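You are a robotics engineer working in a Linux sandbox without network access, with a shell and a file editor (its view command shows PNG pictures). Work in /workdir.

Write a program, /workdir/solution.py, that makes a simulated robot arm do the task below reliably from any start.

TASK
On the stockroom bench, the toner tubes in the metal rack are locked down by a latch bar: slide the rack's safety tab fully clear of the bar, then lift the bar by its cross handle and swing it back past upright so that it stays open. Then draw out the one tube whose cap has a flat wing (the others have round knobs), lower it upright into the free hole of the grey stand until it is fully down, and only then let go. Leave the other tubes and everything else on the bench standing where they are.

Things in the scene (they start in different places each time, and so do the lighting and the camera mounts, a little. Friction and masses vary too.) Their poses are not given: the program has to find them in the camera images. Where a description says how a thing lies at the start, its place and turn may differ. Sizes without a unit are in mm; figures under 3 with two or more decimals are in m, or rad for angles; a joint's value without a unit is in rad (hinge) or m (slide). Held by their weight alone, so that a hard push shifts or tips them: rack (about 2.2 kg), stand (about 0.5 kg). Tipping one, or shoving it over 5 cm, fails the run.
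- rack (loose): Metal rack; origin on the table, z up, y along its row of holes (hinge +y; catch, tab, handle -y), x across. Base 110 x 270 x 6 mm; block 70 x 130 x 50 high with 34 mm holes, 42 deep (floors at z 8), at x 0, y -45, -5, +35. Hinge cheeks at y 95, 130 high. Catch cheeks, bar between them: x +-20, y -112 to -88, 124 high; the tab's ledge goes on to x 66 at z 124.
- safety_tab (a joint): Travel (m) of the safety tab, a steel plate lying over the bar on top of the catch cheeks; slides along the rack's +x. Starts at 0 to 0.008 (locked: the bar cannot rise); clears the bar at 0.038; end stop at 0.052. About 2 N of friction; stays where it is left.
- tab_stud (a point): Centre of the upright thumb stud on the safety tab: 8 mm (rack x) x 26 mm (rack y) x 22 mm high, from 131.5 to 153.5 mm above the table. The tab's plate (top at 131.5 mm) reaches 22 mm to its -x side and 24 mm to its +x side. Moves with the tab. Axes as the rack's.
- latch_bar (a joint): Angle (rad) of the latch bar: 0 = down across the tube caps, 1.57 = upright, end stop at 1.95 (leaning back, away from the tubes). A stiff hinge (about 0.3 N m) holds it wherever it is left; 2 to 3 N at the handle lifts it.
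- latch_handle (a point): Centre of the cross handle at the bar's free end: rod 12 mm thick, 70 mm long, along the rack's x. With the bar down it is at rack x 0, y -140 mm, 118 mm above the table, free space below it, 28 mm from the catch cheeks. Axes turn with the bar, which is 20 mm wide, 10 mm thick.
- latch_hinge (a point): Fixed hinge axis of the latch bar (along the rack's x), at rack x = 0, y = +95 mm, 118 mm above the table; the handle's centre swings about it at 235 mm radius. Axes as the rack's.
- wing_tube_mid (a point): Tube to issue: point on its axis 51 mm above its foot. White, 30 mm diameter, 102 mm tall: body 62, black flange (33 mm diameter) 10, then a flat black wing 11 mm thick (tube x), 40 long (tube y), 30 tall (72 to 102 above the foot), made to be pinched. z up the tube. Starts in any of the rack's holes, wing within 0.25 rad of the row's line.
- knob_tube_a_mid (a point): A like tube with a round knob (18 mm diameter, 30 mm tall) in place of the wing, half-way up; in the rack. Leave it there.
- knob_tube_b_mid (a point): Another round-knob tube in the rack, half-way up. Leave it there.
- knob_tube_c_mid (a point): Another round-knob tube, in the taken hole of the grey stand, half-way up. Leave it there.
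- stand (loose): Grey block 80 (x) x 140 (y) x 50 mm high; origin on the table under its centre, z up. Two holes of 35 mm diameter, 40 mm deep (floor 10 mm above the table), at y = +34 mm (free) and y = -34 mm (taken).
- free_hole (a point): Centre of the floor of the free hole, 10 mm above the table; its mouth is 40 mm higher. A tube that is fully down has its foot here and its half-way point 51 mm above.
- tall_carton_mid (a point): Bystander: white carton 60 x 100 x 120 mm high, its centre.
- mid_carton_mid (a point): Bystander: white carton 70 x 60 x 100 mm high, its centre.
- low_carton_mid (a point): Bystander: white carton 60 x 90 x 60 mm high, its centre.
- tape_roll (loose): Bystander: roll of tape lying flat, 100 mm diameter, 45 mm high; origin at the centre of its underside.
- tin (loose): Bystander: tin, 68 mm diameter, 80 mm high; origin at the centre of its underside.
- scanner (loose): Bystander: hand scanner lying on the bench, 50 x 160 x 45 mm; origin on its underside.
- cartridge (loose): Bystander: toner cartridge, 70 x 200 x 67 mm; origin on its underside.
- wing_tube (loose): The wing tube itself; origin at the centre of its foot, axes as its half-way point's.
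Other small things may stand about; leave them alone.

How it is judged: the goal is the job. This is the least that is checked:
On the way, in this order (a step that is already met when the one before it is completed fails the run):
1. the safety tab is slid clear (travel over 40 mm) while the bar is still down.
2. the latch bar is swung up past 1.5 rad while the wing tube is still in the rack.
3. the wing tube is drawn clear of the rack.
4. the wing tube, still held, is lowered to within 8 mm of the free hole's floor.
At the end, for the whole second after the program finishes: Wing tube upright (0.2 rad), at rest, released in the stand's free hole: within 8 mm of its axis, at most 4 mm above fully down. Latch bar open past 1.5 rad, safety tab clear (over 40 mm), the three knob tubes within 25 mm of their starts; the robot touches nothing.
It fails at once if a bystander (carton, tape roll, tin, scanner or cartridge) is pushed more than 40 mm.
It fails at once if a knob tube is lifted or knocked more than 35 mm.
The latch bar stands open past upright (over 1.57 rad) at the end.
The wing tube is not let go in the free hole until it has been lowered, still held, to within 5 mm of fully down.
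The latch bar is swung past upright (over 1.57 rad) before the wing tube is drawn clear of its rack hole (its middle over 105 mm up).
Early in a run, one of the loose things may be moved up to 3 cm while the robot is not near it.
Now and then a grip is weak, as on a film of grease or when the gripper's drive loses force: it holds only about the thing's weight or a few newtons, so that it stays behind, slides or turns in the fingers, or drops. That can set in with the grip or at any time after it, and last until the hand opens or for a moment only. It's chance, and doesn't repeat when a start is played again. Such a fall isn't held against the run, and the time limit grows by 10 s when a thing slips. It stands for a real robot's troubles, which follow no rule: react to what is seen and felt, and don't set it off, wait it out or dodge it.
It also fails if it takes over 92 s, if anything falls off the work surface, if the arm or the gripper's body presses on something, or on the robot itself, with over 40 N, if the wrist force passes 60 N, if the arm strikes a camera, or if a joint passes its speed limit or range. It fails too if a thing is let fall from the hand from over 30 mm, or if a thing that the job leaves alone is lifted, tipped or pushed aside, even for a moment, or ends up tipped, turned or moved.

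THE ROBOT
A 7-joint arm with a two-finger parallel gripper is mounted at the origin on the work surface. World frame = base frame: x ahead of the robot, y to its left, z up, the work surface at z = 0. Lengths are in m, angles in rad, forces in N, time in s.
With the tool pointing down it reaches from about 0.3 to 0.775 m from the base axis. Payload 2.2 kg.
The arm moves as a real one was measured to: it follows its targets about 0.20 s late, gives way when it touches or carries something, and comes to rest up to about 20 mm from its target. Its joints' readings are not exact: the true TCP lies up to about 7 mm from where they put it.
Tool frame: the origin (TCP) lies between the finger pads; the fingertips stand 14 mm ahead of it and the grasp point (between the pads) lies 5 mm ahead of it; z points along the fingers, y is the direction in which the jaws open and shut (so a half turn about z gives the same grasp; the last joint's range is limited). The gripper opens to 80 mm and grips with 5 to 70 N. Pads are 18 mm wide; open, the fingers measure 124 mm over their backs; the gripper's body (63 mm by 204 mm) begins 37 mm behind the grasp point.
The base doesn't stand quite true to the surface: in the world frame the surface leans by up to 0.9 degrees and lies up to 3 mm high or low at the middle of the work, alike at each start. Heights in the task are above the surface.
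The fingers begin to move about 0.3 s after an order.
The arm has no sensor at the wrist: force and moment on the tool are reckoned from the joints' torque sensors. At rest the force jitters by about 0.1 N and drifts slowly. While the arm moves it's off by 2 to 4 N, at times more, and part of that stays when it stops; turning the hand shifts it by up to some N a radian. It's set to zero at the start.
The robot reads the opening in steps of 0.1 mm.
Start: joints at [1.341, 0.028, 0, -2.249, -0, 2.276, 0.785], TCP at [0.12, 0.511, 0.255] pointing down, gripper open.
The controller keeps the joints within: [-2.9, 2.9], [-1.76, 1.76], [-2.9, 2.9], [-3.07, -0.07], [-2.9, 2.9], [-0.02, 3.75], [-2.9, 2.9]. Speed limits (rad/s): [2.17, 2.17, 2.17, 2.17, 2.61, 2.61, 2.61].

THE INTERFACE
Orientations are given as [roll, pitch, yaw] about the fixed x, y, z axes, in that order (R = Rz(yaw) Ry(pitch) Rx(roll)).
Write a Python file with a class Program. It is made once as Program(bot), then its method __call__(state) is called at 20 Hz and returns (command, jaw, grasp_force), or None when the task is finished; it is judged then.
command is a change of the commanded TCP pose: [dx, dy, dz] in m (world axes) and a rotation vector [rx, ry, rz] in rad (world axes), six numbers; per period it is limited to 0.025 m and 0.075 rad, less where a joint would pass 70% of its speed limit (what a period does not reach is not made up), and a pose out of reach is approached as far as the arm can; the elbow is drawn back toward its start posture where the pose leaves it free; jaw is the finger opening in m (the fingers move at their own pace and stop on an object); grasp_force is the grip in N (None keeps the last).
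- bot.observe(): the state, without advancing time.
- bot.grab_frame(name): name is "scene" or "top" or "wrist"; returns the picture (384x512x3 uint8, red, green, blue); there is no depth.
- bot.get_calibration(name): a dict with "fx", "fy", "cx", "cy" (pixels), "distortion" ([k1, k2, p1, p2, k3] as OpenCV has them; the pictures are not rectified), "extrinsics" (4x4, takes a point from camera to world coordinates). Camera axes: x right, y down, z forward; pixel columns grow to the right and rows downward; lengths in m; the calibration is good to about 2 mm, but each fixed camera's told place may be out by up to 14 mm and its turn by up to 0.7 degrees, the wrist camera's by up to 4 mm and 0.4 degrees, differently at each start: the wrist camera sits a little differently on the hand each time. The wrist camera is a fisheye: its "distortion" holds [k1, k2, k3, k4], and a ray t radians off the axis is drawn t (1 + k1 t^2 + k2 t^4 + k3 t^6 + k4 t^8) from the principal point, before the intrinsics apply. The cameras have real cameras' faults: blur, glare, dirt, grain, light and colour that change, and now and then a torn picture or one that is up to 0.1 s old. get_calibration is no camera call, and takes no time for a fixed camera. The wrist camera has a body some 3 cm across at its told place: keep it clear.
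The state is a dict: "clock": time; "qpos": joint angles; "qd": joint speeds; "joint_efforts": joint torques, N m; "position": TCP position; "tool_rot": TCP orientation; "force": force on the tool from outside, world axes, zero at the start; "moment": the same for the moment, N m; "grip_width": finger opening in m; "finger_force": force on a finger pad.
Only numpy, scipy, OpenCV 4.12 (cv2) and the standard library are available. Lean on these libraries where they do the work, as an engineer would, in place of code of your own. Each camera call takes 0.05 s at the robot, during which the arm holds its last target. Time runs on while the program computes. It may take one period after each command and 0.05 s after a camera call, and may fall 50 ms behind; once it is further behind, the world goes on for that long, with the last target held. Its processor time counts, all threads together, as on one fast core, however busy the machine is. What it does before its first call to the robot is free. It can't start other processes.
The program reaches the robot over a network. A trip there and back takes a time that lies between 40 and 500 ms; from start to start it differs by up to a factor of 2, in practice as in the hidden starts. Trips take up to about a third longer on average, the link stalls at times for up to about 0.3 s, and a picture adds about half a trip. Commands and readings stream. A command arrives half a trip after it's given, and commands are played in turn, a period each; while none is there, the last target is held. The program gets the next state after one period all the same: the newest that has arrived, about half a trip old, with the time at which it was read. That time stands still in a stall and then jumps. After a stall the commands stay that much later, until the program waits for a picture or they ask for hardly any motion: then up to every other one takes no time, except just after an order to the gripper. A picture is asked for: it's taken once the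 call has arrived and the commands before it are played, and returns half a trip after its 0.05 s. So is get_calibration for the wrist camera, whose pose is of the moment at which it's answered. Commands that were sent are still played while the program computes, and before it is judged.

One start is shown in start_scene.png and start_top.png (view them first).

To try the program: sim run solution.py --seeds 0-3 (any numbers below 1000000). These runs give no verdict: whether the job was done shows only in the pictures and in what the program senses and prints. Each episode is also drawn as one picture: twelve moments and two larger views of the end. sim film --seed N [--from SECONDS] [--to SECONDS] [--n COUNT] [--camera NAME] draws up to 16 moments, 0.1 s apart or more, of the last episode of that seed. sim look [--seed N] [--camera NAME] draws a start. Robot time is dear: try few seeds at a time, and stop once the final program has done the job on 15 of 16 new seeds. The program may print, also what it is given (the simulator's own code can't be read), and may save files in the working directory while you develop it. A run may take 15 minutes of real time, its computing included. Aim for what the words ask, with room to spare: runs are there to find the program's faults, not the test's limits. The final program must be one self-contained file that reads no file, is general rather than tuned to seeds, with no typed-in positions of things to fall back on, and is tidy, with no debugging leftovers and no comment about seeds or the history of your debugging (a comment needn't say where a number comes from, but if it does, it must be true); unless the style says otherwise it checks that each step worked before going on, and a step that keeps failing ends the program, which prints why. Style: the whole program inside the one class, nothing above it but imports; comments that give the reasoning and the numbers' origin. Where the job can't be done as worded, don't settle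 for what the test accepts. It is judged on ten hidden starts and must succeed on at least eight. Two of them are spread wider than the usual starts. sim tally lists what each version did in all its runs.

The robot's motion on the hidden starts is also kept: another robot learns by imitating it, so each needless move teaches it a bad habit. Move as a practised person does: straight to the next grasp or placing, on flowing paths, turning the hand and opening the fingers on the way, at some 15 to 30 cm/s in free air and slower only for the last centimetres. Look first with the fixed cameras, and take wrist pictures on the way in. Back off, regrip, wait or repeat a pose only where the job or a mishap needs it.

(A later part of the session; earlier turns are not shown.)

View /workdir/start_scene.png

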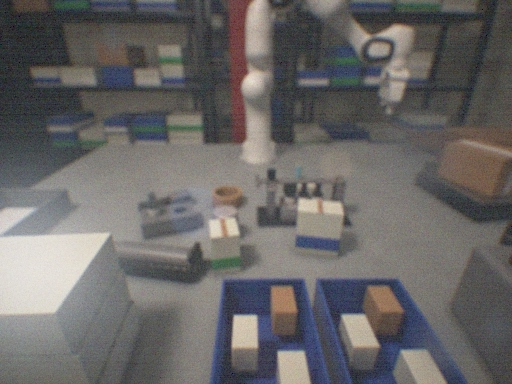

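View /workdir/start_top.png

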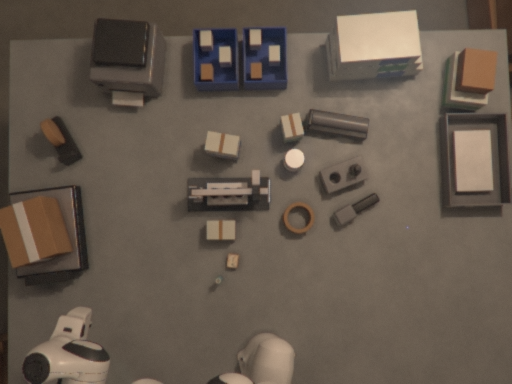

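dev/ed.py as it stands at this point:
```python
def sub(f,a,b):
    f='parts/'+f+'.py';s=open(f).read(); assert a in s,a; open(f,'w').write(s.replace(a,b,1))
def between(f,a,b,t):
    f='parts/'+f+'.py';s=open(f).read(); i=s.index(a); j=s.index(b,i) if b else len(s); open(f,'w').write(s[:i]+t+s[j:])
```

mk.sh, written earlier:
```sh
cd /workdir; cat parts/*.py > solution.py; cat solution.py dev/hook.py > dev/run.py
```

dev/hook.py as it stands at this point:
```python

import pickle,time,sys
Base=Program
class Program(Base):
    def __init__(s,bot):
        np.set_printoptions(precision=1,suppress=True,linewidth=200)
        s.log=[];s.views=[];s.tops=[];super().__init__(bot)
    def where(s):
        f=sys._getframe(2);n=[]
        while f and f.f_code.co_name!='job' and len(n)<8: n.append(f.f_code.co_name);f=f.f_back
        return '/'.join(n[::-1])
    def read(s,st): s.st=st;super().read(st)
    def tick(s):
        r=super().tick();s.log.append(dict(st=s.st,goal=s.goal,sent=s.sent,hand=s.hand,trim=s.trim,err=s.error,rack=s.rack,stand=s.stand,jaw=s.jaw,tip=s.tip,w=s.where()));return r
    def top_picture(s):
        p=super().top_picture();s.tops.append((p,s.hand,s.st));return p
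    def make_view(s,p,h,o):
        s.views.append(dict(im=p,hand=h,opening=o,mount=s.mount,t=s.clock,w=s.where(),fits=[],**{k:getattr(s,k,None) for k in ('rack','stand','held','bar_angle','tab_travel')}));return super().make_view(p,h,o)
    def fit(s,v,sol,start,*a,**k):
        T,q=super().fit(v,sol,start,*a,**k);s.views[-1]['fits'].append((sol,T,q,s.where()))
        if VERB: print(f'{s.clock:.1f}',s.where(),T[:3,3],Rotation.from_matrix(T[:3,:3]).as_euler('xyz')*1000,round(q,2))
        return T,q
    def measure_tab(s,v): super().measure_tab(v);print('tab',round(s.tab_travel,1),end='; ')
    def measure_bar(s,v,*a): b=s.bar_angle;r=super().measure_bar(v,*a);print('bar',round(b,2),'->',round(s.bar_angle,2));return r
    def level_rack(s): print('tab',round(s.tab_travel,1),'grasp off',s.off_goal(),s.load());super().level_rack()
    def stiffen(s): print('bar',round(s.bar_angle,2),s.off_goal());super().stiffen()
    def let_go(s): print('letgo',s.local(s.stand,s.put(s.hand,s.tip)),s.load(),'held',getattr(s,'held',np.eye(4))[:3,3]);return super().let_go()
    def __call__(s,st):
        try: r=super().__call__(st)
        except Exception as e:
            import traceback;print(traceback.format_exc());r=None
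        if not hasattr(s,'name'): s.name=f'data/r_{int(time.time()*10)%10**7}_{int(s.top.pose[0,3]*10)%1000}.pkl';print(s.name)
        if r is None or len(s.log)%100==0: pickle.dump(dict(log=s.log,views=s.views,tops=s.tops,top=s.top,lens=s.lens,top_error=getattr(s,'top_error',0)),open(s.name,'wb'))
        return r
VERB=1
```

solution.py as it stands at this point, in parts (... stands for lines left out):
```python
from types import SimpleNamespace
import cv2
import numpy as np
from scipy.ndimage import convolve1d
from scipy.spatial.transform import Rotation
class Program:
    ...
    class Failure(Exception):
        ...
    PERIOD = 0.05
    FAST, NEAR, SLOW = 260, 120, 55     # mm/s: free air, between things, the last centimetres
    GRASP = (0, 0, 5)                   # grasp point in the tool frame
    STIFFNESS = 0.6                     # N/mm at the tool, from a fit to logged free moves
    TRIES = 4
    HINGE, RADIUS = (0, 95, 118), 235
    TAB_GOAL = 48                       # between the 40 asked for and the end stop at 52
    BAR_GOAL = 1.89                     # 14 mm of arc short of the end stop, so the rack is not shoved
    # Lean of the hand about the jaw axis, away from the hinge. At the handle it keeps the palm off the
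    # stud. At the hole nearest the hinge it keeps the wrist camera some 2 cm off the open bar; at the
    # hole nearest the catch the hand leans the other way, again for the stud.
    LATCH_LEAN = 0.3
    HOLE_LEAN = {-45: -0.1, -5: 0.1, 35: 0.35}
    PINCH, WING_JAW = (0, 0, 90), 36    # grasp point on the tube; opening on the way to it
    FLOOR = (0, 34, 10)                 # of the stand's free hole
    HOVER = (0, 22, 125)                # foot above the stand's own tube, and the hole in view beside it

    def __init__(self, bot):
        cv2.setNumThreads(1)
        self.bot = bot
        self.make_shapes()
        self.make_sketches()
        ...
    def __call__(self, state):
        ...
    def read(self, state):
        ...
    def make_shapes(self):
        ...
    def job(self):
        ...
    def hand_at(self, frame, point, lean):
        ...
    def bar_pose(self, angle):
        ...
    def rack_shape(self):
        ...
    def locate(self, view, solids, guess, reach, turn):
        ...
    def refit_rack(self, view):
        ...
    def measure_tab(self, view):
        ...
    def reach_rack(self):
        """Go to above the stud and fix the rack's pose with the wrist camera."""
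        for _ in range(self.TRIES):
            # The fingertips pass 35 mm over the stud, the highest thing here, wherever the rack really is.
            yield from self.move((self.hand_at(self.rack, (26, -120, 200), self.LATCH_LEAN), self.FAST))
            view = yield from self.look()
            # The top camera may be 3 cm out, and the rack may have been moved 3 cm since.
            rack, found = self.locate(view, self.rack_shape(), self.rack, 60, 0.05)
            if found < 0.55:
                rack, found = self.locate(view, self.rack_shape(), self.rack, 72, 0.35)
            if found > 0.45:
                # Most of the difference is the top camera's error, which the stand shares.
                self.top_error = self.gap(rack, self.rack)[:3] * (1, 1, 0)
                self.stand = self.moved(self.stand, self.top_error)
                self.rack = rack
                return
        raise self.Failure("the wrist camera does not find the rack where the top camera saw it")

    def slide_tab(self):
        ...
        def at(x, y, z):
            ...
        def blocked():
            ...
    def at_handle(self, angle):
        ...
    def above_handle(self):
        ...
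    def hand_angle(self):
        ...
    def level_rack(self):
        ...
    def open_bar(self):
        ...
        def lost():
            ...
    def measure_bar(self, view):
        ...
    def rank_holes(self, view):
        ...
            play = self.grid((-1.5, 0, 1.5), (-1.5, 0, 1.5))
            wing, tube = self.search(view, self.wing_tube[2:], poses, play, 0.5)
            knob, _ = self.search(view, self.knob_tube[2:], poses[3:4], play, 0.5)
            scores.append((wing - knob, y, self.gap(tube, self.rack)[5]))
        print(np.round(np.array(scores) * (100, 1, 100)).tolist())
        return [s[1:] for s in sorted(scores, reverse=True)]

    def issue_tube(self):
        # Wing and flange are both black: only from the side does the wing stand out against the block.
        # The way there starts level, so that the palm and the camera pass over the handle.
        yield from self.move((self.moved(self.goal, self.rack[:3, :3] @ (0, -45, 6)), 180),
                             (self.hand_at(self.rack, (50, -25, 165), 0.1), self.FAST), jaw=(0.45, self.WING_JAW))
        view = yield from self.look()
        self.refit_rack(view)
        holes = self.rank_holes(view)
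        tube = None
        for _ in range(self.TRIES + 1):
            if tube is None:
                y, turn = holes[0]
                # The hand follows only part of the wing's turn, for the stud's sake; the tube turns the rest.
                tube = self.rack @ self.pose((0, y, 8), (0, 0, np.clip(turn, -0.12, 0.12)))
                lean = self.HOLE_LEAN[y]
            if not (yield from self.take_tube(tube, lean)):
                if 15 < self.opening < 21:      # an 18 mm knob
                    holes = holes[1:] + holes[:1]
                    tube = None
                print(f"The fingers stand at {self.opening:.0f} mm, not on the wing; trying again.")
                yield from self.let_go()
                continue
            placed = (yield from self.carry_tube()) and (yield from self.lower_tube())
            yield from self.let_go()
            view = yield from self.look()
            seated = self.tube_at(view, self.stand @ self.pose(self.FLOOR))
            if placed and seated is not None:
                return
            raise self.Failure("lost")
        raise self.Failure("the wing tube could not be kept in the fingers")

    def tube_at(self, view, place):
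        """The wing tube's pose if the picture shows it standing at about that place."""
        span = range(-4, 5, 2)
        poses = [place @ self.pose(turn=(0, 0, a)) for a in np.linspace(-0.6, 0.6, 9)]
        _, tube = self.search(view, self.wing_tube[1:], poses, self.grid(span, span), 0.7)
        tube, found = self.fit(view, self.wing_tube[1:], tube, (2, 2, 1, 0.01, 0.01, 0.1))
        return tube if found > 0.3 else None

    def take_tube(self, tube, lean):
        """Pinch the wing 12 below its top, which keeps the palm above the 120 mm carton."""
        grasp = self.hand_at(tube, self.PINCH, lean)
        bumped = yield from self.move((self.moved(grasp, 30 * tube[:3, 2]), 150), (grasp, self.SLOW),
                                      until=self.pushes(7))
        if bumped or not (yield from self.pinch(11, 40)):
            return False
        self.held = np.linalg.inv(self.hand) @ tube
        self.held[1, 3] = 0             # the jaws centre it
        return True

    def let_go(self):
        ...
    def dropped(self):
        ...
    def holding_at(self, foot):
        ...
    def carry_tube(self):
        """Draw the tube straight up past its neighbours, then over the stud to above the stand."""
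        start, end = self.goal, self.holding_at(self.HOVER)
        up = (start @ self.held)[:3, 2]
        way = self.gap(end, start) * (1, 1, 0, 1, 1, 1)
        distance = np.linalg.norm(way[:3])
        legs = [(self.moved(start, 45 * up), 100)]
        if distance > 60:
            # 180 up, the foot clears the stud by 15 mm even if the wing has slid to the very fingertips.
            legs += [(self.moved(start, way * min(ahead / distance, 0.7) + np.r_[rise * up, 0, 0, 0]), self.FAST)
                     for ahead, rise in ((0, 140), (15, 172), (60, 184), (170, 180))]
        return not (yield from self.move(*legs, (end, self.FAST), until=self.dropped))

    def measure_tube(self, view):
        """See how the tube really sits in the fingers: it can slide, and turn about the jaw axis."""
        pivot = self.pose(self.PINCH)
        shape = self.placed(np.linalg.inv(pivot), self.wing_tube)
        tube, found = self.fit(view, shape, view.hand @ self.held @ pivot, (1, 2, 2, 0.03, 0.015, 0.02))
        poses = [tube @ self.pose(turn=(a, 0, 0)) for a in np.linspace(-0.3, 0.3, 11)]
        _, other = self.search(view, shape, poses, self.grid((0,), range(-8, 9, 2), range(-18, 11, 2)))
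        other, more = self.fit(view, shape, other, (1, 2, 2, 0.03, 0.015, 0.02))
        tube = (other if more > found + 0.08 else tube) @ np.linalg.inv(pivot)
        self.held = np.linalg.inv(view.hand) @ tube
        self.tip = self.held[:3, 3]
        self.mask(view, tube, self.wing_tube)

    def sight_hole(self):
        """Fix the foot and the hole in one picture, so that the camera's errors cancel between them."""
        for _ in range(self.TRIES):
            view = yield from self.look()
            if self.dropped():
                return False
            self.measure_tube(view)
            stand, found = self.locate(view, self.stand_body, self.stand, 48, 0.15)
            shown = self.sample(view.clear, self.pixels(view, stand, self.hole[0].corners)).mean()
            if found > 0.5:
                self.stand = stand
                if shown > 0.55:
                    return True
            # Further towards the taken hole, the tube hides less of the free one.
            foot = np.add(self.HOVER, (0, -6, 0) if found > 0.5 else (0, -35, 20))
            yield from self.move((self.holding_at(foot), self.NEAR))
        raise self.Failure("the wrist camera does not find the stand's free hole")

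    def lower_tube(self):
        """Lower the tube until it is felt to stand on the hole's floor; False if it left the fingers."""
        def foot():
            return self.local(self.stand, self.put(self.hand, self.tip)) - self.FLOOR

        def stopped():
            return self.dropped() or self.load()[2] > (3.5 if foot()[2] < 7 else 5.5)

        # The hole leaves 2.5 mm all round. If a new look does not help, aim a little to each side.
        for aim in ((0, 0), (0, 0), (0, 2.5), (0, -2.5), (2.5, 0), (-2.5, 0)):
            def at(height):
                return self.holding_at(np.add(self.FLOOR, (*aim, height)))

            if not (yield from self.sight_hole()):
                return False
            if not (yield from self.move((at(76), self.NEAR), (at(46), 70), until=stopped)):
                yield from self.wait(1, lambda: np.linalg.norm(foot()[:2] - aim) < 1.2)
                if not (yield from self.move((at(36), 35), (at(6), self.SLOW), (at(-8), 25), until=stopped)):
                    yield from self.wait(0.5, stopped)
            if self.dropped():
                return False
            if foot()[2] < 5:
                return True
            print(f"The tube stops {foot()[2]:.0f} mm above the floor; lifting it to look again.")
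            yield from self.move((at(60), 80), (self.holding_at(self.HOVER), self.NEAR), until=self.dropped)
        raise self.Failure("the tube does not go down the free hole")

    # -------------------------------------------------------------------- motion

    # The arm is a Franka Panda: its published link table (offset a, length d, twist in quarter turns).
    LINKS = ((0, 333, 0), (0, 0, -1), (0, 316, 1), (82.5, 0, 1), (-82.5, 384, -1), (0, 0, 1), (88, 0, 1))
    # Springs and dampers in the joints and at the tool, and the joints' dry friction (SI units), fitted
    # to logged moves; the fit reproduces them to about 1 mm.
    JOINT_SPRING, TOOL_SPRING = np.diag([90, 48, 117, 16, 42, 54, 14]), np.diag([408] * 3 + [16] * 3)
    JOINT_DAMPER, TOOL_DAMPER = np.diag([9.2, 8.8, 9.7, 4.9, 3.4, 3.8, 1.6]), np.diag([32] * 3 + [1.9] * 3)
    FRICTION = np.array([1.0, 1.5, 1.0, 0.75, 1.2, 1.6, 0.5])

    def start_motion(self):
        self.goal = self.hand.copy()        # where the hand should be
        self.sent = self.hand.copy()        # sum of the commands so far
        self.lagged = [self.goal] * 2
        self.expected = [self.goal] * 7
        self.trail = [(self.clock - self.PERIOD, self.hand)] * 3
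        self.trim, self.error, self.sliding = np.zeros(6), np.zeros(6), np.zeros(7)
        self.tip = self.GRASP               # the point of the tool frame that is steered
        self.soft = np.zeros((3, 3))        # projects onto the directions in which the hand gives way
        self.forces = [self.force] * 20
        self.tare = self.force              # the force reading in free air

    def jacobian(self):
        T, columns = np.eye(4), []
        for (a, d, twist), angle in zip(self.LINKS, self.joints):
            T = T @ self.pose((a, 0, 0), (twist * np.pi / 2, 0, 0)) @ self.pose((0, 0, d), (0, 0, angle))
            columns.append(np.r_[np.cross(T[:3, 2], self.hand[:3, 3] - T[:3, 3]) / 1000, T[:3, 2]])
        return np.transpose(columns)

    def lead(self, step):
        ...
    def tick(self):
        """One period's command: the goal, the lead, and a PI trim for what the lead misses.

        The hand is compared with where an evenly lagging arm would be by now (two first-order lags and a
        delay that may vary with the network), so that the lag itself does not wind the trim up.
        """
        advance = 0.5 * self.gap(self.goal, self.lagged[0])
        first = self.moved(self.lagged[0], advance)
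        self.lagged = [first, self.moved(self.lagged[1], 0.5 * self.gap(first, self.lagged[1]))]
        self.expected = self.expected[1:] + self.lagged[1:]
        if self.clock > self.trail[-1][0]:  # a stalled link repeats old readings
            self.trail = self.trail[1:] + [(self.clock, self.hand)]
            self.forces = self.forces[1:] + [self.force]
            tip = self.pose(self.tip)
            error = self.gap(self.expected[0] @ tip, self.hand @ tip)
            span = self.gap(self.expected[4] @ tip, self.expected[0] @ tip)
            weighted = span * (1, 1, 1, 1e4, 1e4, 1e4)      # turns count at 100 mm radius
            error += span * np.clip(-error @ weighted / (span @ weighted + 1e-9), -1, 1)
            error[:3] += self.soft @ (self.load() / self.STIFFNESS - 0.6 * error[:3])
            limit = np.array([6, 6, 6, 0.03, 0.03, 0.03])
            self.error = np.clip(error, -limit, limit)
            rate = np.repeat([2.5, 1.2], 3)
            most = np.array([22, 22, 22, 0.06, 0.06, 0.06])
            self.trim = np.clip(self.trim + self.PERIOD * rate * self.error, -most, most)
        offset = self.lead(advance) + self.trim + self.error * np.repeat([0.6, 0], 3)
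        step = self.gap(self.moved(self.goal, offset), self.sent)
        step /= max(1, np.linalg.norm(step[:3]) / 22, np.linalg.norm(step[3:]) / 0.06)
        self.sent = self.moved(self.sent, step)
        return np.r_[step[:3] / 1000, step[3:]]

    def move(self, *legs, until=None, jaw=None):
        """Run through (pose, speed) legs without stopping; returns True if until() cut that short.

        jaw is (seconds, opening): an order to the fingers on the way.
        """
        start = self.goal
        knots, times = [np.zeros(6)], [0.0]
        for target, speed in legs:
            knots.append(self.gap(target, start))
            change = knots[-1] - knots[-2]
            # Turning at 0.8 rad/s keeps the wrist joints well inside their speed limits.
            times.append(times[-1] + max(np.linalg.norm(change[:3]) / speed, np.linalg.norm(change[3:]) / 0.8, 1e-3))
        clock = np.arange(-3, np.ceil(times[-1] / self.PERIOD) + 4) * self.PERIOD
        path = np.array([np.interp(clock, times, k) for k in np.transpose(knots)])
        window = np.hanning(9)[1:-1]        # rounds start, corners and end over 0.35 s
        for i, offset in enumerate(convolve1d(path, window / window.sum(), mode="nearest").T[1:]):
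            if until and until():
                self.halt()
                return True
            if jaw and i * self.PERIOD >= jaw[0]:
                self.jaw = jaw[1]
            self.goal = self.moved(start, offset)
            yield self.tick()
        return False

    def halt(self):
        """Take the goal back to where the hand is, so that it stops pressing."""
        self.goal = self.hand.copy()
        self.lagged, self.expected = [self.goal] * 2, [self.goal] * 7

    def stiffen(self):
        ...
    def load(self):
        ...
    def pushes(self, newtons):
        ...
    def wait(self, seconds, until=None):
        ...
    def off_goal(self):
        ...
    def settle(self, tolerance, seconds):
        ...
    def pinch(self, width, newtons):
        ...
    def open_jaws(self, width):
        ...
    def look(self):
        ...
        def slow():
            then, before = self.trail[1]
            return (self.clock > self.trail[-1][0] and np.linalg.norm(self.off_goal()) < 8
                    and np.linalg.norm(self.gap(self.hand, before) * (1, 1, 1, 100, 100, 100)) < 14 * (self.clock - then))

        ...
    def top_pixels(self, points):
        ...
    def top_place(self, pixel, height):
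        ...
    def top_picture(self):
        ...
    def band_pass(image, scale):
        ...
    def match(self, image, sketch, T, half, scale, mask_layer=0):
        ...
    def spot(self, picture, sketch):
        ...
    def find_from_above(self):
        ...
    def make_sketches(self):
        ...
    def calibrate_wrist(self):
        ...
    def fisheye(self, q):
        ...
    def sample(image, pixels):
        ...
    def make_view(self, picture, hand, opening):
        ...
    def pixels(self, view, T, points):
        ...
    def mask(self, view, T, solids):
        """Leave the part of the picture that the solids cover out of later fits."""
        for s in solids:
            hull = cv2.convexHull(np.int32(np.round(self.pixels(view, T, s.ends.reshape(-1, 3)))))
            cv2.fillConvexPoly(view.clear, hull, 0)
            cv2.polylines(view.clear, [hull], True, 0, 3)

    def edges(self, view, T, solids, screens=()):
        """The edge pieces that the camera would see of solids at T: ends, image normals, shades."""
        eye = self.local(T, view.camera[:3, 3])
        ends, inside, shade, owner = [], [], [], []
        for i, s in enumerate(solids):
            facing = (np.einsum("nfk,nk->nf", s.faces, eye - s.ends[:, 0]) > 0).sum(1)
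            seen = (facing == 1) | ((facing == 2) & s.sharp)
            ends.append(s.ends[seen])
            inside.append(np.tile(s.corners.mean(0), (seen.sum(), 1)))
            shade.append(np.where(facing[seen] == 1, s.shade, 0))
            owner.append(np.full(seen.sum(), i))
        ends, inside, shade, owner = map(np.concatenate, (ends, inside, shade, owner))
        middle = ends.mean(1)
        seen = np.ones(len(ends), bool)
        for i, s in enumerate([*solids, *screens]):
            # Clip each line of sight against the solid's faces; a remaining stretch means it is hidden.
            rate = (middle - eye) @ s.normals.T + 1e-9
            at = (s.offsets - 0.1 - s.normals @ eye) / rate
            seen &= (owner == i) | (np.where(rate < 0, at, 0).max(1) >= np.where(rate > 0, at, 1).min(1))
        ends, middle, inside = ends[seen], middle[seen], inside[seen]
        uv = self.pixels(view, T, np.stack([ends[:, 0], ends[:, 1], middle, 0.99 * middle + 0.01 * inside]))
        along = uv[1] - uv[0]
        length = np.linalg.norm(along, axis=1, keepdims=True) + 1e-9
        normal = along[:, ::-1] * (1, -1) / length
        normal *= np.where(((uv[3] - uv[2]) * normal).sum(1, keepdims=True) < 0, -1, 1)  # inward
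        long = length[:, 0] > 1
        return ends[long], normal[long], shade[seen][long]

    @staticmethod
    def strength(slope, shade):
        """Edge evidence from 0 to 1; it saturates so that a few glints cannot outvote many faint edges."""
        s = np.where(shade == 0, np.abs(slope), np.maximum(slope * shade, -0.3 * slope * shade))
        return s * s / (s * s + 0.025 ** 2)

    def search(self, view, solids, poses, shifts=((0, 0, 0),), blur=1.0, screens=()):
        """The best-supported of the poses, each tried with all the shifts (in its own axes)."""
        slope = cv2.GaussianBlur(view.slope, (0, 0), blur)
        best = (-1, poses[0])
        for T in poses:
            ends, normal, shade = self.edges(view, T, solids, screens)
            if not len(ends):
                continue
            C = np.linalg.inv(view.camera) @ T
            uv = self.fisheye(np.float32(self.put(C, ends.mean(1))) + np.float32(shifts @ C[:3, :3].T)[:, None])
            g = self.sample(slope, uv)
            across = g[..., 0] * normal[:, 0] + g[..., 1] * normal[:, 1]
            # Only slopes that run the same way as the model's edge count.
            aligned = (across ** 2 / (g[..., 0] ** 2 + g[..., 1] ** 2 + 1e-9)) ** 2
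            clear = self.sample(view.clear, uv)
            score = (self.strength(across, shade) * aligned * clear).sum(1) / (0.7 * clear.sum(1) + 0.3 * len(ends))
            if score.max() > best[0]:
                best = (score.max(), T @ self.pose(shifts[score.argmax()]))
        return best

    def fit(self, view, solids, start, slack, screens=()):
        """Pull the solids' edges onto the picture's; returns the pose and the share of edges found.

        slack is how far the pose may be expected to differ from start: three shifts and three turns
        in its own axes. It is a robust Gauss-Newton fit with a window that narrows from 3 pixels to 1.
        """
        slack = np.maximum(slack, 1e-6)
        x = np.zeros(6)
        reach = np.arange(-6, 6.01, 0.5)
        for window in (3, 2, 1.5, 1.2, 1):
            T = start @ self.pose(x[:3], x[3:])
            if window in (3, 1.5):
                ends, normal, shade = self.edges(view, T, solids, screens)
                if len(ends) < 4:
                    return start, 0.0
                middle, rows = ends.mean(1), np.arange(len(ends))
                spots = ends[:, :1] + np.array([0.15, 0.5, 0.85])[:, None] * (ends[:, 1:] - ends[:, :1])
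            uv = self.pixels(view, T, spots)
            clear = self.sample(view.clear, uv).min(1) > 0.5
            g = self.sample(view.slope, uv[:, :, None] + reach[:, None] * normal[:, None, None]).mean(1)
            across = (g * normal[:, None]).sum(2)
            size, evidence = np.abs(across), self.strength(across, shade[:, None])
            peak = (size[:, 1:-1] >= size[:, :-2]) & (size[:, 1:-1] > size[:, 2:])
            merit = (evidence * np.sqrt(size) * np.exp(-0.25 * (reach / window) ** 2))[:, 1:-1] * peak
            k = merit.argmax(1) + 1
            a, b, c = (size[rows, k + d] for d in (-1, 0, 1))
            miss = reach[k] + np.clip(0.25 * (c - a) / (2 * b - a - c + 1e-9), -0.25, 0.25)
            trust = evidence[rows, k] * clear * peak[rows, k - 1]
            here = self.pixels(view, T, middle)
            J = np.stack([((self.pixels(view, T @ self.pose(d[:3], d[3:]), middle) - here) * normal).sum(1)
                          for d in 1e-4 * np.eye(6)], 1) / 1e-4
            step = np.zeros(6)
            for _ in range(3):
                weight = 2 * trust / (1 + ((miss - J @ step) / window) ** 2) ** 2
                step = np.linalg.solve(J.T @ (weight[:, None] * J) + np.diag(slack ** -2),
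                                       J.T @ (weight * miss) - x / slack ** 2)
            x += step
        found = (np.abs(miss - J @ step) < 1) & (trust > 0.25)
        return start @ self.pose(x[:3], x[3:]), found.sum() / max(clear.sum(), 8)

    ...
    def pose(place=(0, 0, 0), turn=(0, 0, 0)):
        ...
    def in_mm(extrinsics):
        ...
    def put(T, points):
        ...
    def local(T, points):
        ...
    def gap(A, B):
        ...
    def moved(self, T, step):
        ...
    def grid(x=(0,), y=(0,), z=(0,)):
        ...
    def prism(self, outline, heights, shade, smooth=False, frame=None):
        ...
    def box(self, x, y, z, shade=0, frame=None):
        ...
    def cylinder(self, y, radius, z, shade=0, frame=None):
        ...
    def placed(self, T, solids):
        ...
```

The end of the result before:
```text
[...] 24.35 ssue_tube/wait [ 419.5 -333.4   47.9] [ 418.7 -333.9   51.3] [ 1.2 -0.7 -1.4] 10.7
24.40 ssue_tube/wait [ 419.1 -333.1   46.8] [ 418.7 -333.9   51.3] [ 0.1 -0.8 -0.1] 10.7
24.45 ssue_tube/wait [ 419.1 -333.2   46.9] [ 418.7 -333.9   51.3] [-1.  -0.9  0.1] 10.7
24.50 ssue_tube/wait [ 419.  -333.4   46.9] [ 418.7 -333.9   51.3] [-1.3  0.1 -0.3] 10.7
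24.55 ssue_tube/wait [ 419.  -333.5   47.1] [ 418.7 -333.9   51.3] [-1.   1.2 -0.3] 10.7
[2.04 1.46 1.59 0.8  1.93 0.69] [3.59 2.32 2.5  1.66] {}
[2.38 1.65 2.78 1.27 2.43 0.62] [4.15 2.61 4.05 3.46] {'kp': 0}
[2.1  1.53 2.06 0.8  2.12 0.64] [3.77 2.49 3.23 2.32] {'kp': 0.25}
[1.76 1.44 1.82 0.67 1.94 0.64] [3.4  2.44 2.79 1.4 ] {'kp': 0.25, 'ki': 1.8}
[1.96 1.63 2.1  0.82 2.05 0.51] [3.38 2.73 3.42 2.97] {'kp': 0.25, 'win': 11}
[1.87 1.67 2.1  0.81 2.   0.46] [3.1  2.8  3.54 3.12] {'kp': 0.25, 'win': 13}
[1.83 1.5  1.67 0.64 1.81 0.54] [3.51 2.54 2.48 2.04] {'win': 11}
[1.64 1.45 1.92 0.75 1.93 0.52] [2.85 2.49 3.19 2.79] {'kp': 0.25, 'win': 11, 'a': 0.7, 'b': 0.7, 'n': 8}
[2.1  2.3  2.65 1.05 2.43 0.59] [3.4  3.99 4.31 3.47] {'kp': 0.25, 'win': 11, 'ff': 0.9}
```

```bash
cd /workdir; PYTHONPATH=dev python3 - <<'E'
from ed import *
m='2_motion';j='1_job';w='4_wrist'
sub(m,"[2.5, 1.2]","[1.9, 1.0]");sub(m,"[0.6, 0]","[0.3, 0]")
sub(m,"np.arange(-3, np.ceil(times[-1] / self.PERIOD) + 4)","np.arange(-4, np.ceil(times[-1] / self.PERIOD) + 5)")
sub(m,"np.hanning(9)[1:-1]        # rounds start, corners and end over 0.35 s","np.hanning(11)[1:-1]       # rounds start, corners and end over 0.45 s")
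sub(m,"    def halt(self):",'''    def ease_in(self, start, target):
        """Legs for a fast stretch that brakes over its last 25 mm; a sharper stop sets the arm swaying."""
        way = self.gap(target, start)
        return (self.moved(start, way * (1 - 25 / max(np.linalg.norm(way[:3]), 25))), self.FAST), (target, 90)

    def halt(self):''')
sub(m,"then, before = self.trail[1]","then, before = self.trail[0]")
sub(m,"< 14 * (self.clock - then))","< 12 * (self.clock - then))")
sub(w,"blur=1.0, screens=()):","blur=1.0, total=False):")
sub(w,'''each tried with all the shifts (in its own axes)."""''','''each tried with all the shifts (in its own axes): (score, pose).

        The score is the edges' mean evidence or, where some poses show far fewer edges, their total.
        """''')
sub(w,"self.edges(view, T, solids, screens)","self.edges(view, T, solids)");sub(w,"self.edges(view, T, solids, screens)","self.edges(view, T, solids)")
sub(w,"slack, screens=()","slack");sub(w,"solids, screens=()","solids");sub(w,"enumerate([*solids, *screens])","enumerate(solids)")
sub(w,".sum(1) / (0.7 * clear.sum(1) + 0.3 * len(ends))",".sum(1)\n            if not total:\n                score /= 0.7 * clear.sum(1) + 0.3 * len(ends)")
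sub('0_head',"HOVER = (0, 22, 125)  ","HOVER = (0, 12, 125)  ")
sub(j,"self.move((self.hand_at(self.rack, (26, -120, 200), self.LATCH_LEAN), self.FAST))","self.move(*self.ease_in(self.goal, self.hand_at(self.rack, (26, -115, 200), self.LATCH_LEAN)))")
sub(j,"self.move(*legs, (end, self.FAST), until","self.move(*legs, *self.ease_in(legs[-1][0], end), until")
between(j,"    def issue_tube","    def take_tube",'''    def view_tubes(self, via, jaw=None):
        """Wing and flange are both black: only from the side does the wing stand out against the block."""
        beside = self.hand_at(self.rack, (45, -30, 168), 0.1)
        yield from self.move((via, 180), *self.ease_in(via, beside), jaw=jaw)
        view = yield from self.look()
        self.refit_rack(view)
        return view

    def issue_tube(self):
        # The way starts level, so that the palm and the camera pass over the handle.
        view = yield from self.view_tubes(self.moved(self.goal, self.rack[:3, :3] @ (0, -45, 6)), (0.5, self.WING_JAW))
        for y, turn in self.rank_holes(view):
            # The hand follows only part of the wing's turn, for the stud's sake; the tube turns the rest.
            home = self.rack @ self.pose((0, y, 8), (0, 0, np.clip(turn, -0.12, 0.12)))
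            holding = yield from self.take_tube(home, self.HOLE_LEAN[y])
            if not 15 < self.opening < 21:
                break
            print("That is an 18 mm knob, not the wing; trying the next tube.")
            yield from self.let_go()
        for _ in range(self.TRIES):
            placed = holding and (yield from self.carry_tube()) and (yield from self.lower_tube())
            if not placed:
                print("The wing is not in the fingers; looking for the tube.")
            yield from self.let_go()
            place = self.put(self.hand, self.GRASP)
            floor, tube = self.stand @ self.pose(self.FLOOR), None
            if np.linalg.norm((place - floor[:3, 3])[:2]) < 60:
                tube, lean = self.tube_in((yield from self.look()), floor), 0
                if placed and tube is not None:
                    return
            elif np.linalg.norm((place - home[:3, 3])[:2]) < 90:
                view = yield from self.view_tubes(self.goal)
                tube, lean = self.tube_in(view, self.rack @ self.pose((0, y, 8))), self.HOLE_LEAN[y]
            if tube is None:
                raise self.Failure("lost")
            holding = yield from self.take_tube(tube, lean)
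        raise self.Failure("the wing tube could not be kept in the fingers")

    def tube_in(self, view, floor):
        """The wing tube's pose, if it explains the picture better than an empty hole with this floor."""
        play = self.grid(range(-4, 5, 2), range(-4, 5, 2))
        poses = [floor @ self.pose(turn=(0, 0, a)) for a in np.linspace(-0.4, 0.4, 7)]
        full, tube = self.search(view, self.wing_tube[1:], poses, play, 0.7)
        empty, _ = self.search(view, self.hole, [floor @ self.pose(np.negative(self.FLOOR))], play, 0.7)
        print("full/empty", round(full, 2), round(empty, 2))
        return tube if full > 0.6 * empty else None

''')
between(j,"    def measure_tube",None,'''    def measure_tube(self, view):
        """See how the tube really sits in the fingers: it can slide, and turn about the jaw axis."""
        pivot = self.pose(self.PINCH)
        shape = self.placed(np.linalg.inv(pivot), self.wing_tube)
        slack = (1, 1.5, 1.5, 0.03, 0.015, 0.02)
        taken = view.hand @ self.taken @ pivot
        poses = [taken @ self.pose(turn=(a, 0, 0)) for a in np.linspace(-0.4, 0.4, 21)]
        _, slid = self.search(view, shape, poses, self.grid((0,), range(-8, 9, 2), range(-18, 11, 2)), total=True)
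        fits = [self.fit(view, shape, start, slack)[0] for start in (taken, slid)]
        firm, loose = (self.search(view, shape, [T], total=True)[0] for T in fits)
        print("firm/loose", round(firm, 1), round(loose, 1))
        tube = fits[int(loose > 1.25 * firm)] @ np.linalg.inv(pivot)
        self.held = np.linalg.inv(view.hand) @ tube
        self.tip = self.held[:3, 3]
        self.mask(view, tube, self.wing_tube)

    def sight_hole(self):
        """Fix the foot and the hole in one picture, so that the camera's errors cancel between them.

        Only the hole's rim is fitted: in some lights the grey block hardly shows against the bench.
        """
        for _ in range(self.TRIES):
            view = yield from self.look()
            if self.dropped():
                return False
            self.measure_tube(view)
            span = np.arange(-45, 46, 1.5)
            score, stand = self.search(view, self.hole, [self.stand], self.grid(span, span))
            shown = self.sample(view.clear, self.pixels(view, stand, self.hole[0].corners)).mean()
            print("hole", round(score, 2), round(shown, 2))
            if score > 0.5:
                self.stand, _ = self.fit(view, self.hole, stand, (5, 5, 4, 0, 0, 0))
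                if shown > 0.55:
                    return True
            # Further towards the taken hole, the tube hides less of the free one.
            foot = np.add(self.HOVER, (0, -5, 0) if score > 0.5 else (0, -35, 25))
            yield from self.move((self.holding_at(foot), self.NEAR))
        raise self.Failure("the wrist camera does not find the stand's free hole")

    def lower_tube(self):
        """Lower the tube until it is felt to stand on the hole's floor; False if it left the fingers."""
        def at(height):
            return self.holding_at(np.add(self.FLOOR, (*aim, height)))

        def foot():
            return self.local(self.stand, self.put(self.hand, self.tip)) - self.FLOOR

        def deep():
            return foot()[2] < 16       # rim and floor are 40 apart; heights are good to about 8

        def stopped():
            # While the foot bears on the rim the hand gives way sideways, so that the lead-in can guide it.
            self.soft = np.diag([1, 1, 0]) * (self.load()[2] > 3 and not deep())
            return self.dropped() or self.load()[2] > (4.5 if deep() else 9)

        def hardly_moving():
            return self.trail[0][1][2, 3] - self.hand[2, 3] < 0.6

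        # The hole leaves 2.5 mm all round. If a new look does not help, aim a little to each side.
        for aim in ((0, 0), (0, 0), (0, 3), (0, -3), (3, 0), (-3, 0), (0, 0), (3, 3), (-3, 3), (-3, -3), (3, -3)):
            legs = []
            if aim == (0, 0):
                if foot()[2] < 80:
                    yield from self.move((self.holding_at(self.HOVER), self.NEAR), until=self.dropped)
                if not (yield from self.sight_hole()):
                    return False
                legs = [(at(84), 100)]
            if not (yield from self.move(*legs, (at(51), 65), until=stopped)):
                yield from self.wait(1, lambda: np.linalg.norm(foot()[:2] - aim) < 1.3)
                if not (yield from self.move((at(36), 35), (at(8), self.SLOW), (at(-14), 30),
                                             until=lambda: stopped() and (hardly_moving() or self.dropped()))):
                    yield from self.wait(0.5, stopped)
            self.stiffen()
            if self.dropped():
                return False
            if deep():
                return True
            print(f"The tube stops {foot()[2]:.0f} mm above the floor; lifting it to try again.")
            yield from self.move((at(56), 80), until=self.dropped)
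        raise self.Failure("the tube does not go down the free hole")

''')
sub(j,'''        self.held = np.linalg.inv(self.hand) @ tube
        self.held[1, 3] = 0             # the jaws centre it
''','''        # The pads centre the wing and square it up; along them it lies where the hand came to rest.
        x, _, z = self.local(self.hand, grasp[:3, 3])
        self.held = self.taken = self.pose((x, 0, z)) @ np.linalg.inv(grasp) @ tube
''')
E
python3 - <<'E'
s=open('/workdir/dev/hook.py').read()
s=s.replace("    def stiffen(s): print('bar',round(s.bar_angle,2),s.off_goal());super().stiffen()","""    def stiffen(s):
        if 'lower' in s.log[-1]['w']:
            L=[l for l in s.log[-70:] if 'lower' in l['w']];F=np.array([np.r_[s.local(s.stand,s.put(l['hand'],s.tip))-s.FLOOR,s.stand[:3,:3].T@(l['st']['force']-s.tare)] for l in L]);M=F[(F[:,2]<50)&(F[:,2]>25)]
            if len(M): print('entry peak',M[M[:,5].argmax()],'end',F[-1])
        else: print('bar',round(s.bar_angle,2),s.off_goal())
        super().stiffen()""").replace("VERB=1","VERB=0").replace("if VERB:","if VERB or q<.5:")
open('/workdir/dev/hook.py','w').write(s)
E
sh mk.sh; sim run dev/run.py --seeds 1-4
```

```text
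seed 1: ran (33.65 s, 0.33 s of it while the program computed)
  peaks (forces smoothed over 0.04 s; joint_speed as a share of its limit): {'wrist_N': 12.85, 'joint_speed': 0.41}
  printed:
    data/r_2190862_47.pkl
    tab 46.0 grasp off [-0.7  0.5  2. ] [0.3 1.8 0.2]
    bar 1.87 [-0.9  0.9 -3.3]
    [[-3.0, -45.0, -8.0], [12.0, -5.0, -25.0], [39.0, 35.0, 0.0]]
    firm/loose 25.1 28.0
    hole 0.89 0.71
    entry peak [ 0.2  0.4 37.5  0.2  1.5 14.1] end [ 1.4  0.8 37.2 -0.5  1.8  9.9]
    The tube stops 37 mm above the floor; lifting it to try again.
    27.3 issue_tube/lower_tube/sight_hole/measure_tube [ 565.7 -235.7  218.8] [  -9.4  -11.  -175.3] 0.47
    27.3 issue_tube/lower_tube/sight_hole/measure_tube [ 565.8 -240.2  212.6] [  88.1  -31.  -184.3] 0.38
    firm/loose 23.3 25.6
    hole 0.96 0.97
    entry peak [-0.   0.9 35.3  0.2  0.8  2.3] end [ 0.5  1.7  5.4 -2.   2.8  5.1]
    letgo [ 0.6 35.7 15.4] [-0.9  3.3  5.3] held [-30.6  -2.1  91.3]
    full/empty 0.66 0.59
    Done: latch open, wing tube down in the stand.
seed 2: ran (28.67 s, 0.39 s of it while the program computed)
  peaks (forces smoothed over 0.04 s; joint_speed as a share of its limit): {'wrist_N': 6.14, 'joint_speed': 0.33}
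  printed:
    data/r_2190861_233.pkl
    tab 45.5 grasp off [-0.2  0.2 -0.2] [-1.1 -0.5 -0.1]
    bar 1.87 [ 5.1  1.3 -3.8]
    [[-1.0, -45.0, -8.0], [-10.0, -5.0, -8.0], [24.0, 35.0, -17.0]]
    firm/loose 23.2 24.7
    hole 0.88 0.86
    entry peak [-0.1  0.1 33.   1.6 -1.   2.6] end [ 0.5  0.5  5.3 -2.9  0.2  4.8]
    letgo [ 0.7 34.5 15.2] [-2.5  0.6  5.3] held [-31.8  -2.2  88.8]
    full/empty 0.48 0.55
    Done: latch open, wing tube down in the stand.
seed 3: ran (28.67 s, 0.33 s of it while the program computed)
  peaks (forces smoothed over 0.04 s; joint_speed as a share of its limit): {'wrist_N': 5.98, 'joint_speed': 0.38}
  printed:
    data/r_2190878_353.pkl
    tab 45.2 grasp off [-0.3  1.3  1.9] [-2.7  0.1  1.3]
    bar 1.87 [ 3.3  2.3 -3.4]
    [[-6.0, -45.0, -25.0], [15.0, -5.0, -25.0], [-11.0, 35.0, 0.0]]
    firm/loose 38.9 38.9
    hole 0.96 1.0
    entry peak [-0.3  0.1 36.6  1.1  0.9  1.5] end [ 0.7  0.5  0.7 -1.4  0.9  5.1]
    letgo [ 0.7 34.5 10.7] [-1.5  0.8  5.1] held [-9.5 -0.6 97. ]
    full/empty 0.63 0.48
    Done: latch open, wing tube down in the stand.
seed 4: ran (31.74 s, 0.34 s of it while the program computed)
  peaks (forces smoothed over 0.04 s; joint_speed as a share of its limit): {'wrist_N': 9.07, 'joint_speed': 0.36}
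  printed:
    data/r_2190879_74.pkl
    tab 45.1 grasp off [-0.1  1.7 -0.4] [-2.   1.9  1.7]
    bar 1.86 [ 3.   2.5 -4.9]
    [[11.0, -45.0, 25.0], [4.0, -5.0, -25.0], [27.0, 35.0, 8.0]]
    firm/loose 17.1 29.0
    hole 0.49 0.27
    24.4 issue_tube/lower_tube/sight_hole/measure_tube [ 480.9 -263.4  246.1] [-108.8    2.4 -253.4] 0.42
    firm/loose 25.0 25.7
    hole 0.96 1.0
    entry peak [-0.8  0.2 41.4  0.7  1.5  1.8] end [-0.7  0.6  4.8 -1.8 -0.7  5.1]
    letgo [-0.6 34.7 14.8] [-2.1 -0.3  5.1] held [-32.7  -1.3  90.3]
    full/empty 0.75 0.62
    Done: latch open, wing tube down in the stand.
seed 1 drawn, picture: /workdir/pics/film_10_1.png
seed 2 drawn, picture: /workdir/pics/film_10_2.png
seed 3 drawn, picture: /workdir/pics/film_10_3.png
seed 4 drawn, picture: /workdir/pics/film_10_4.png
4 run
```

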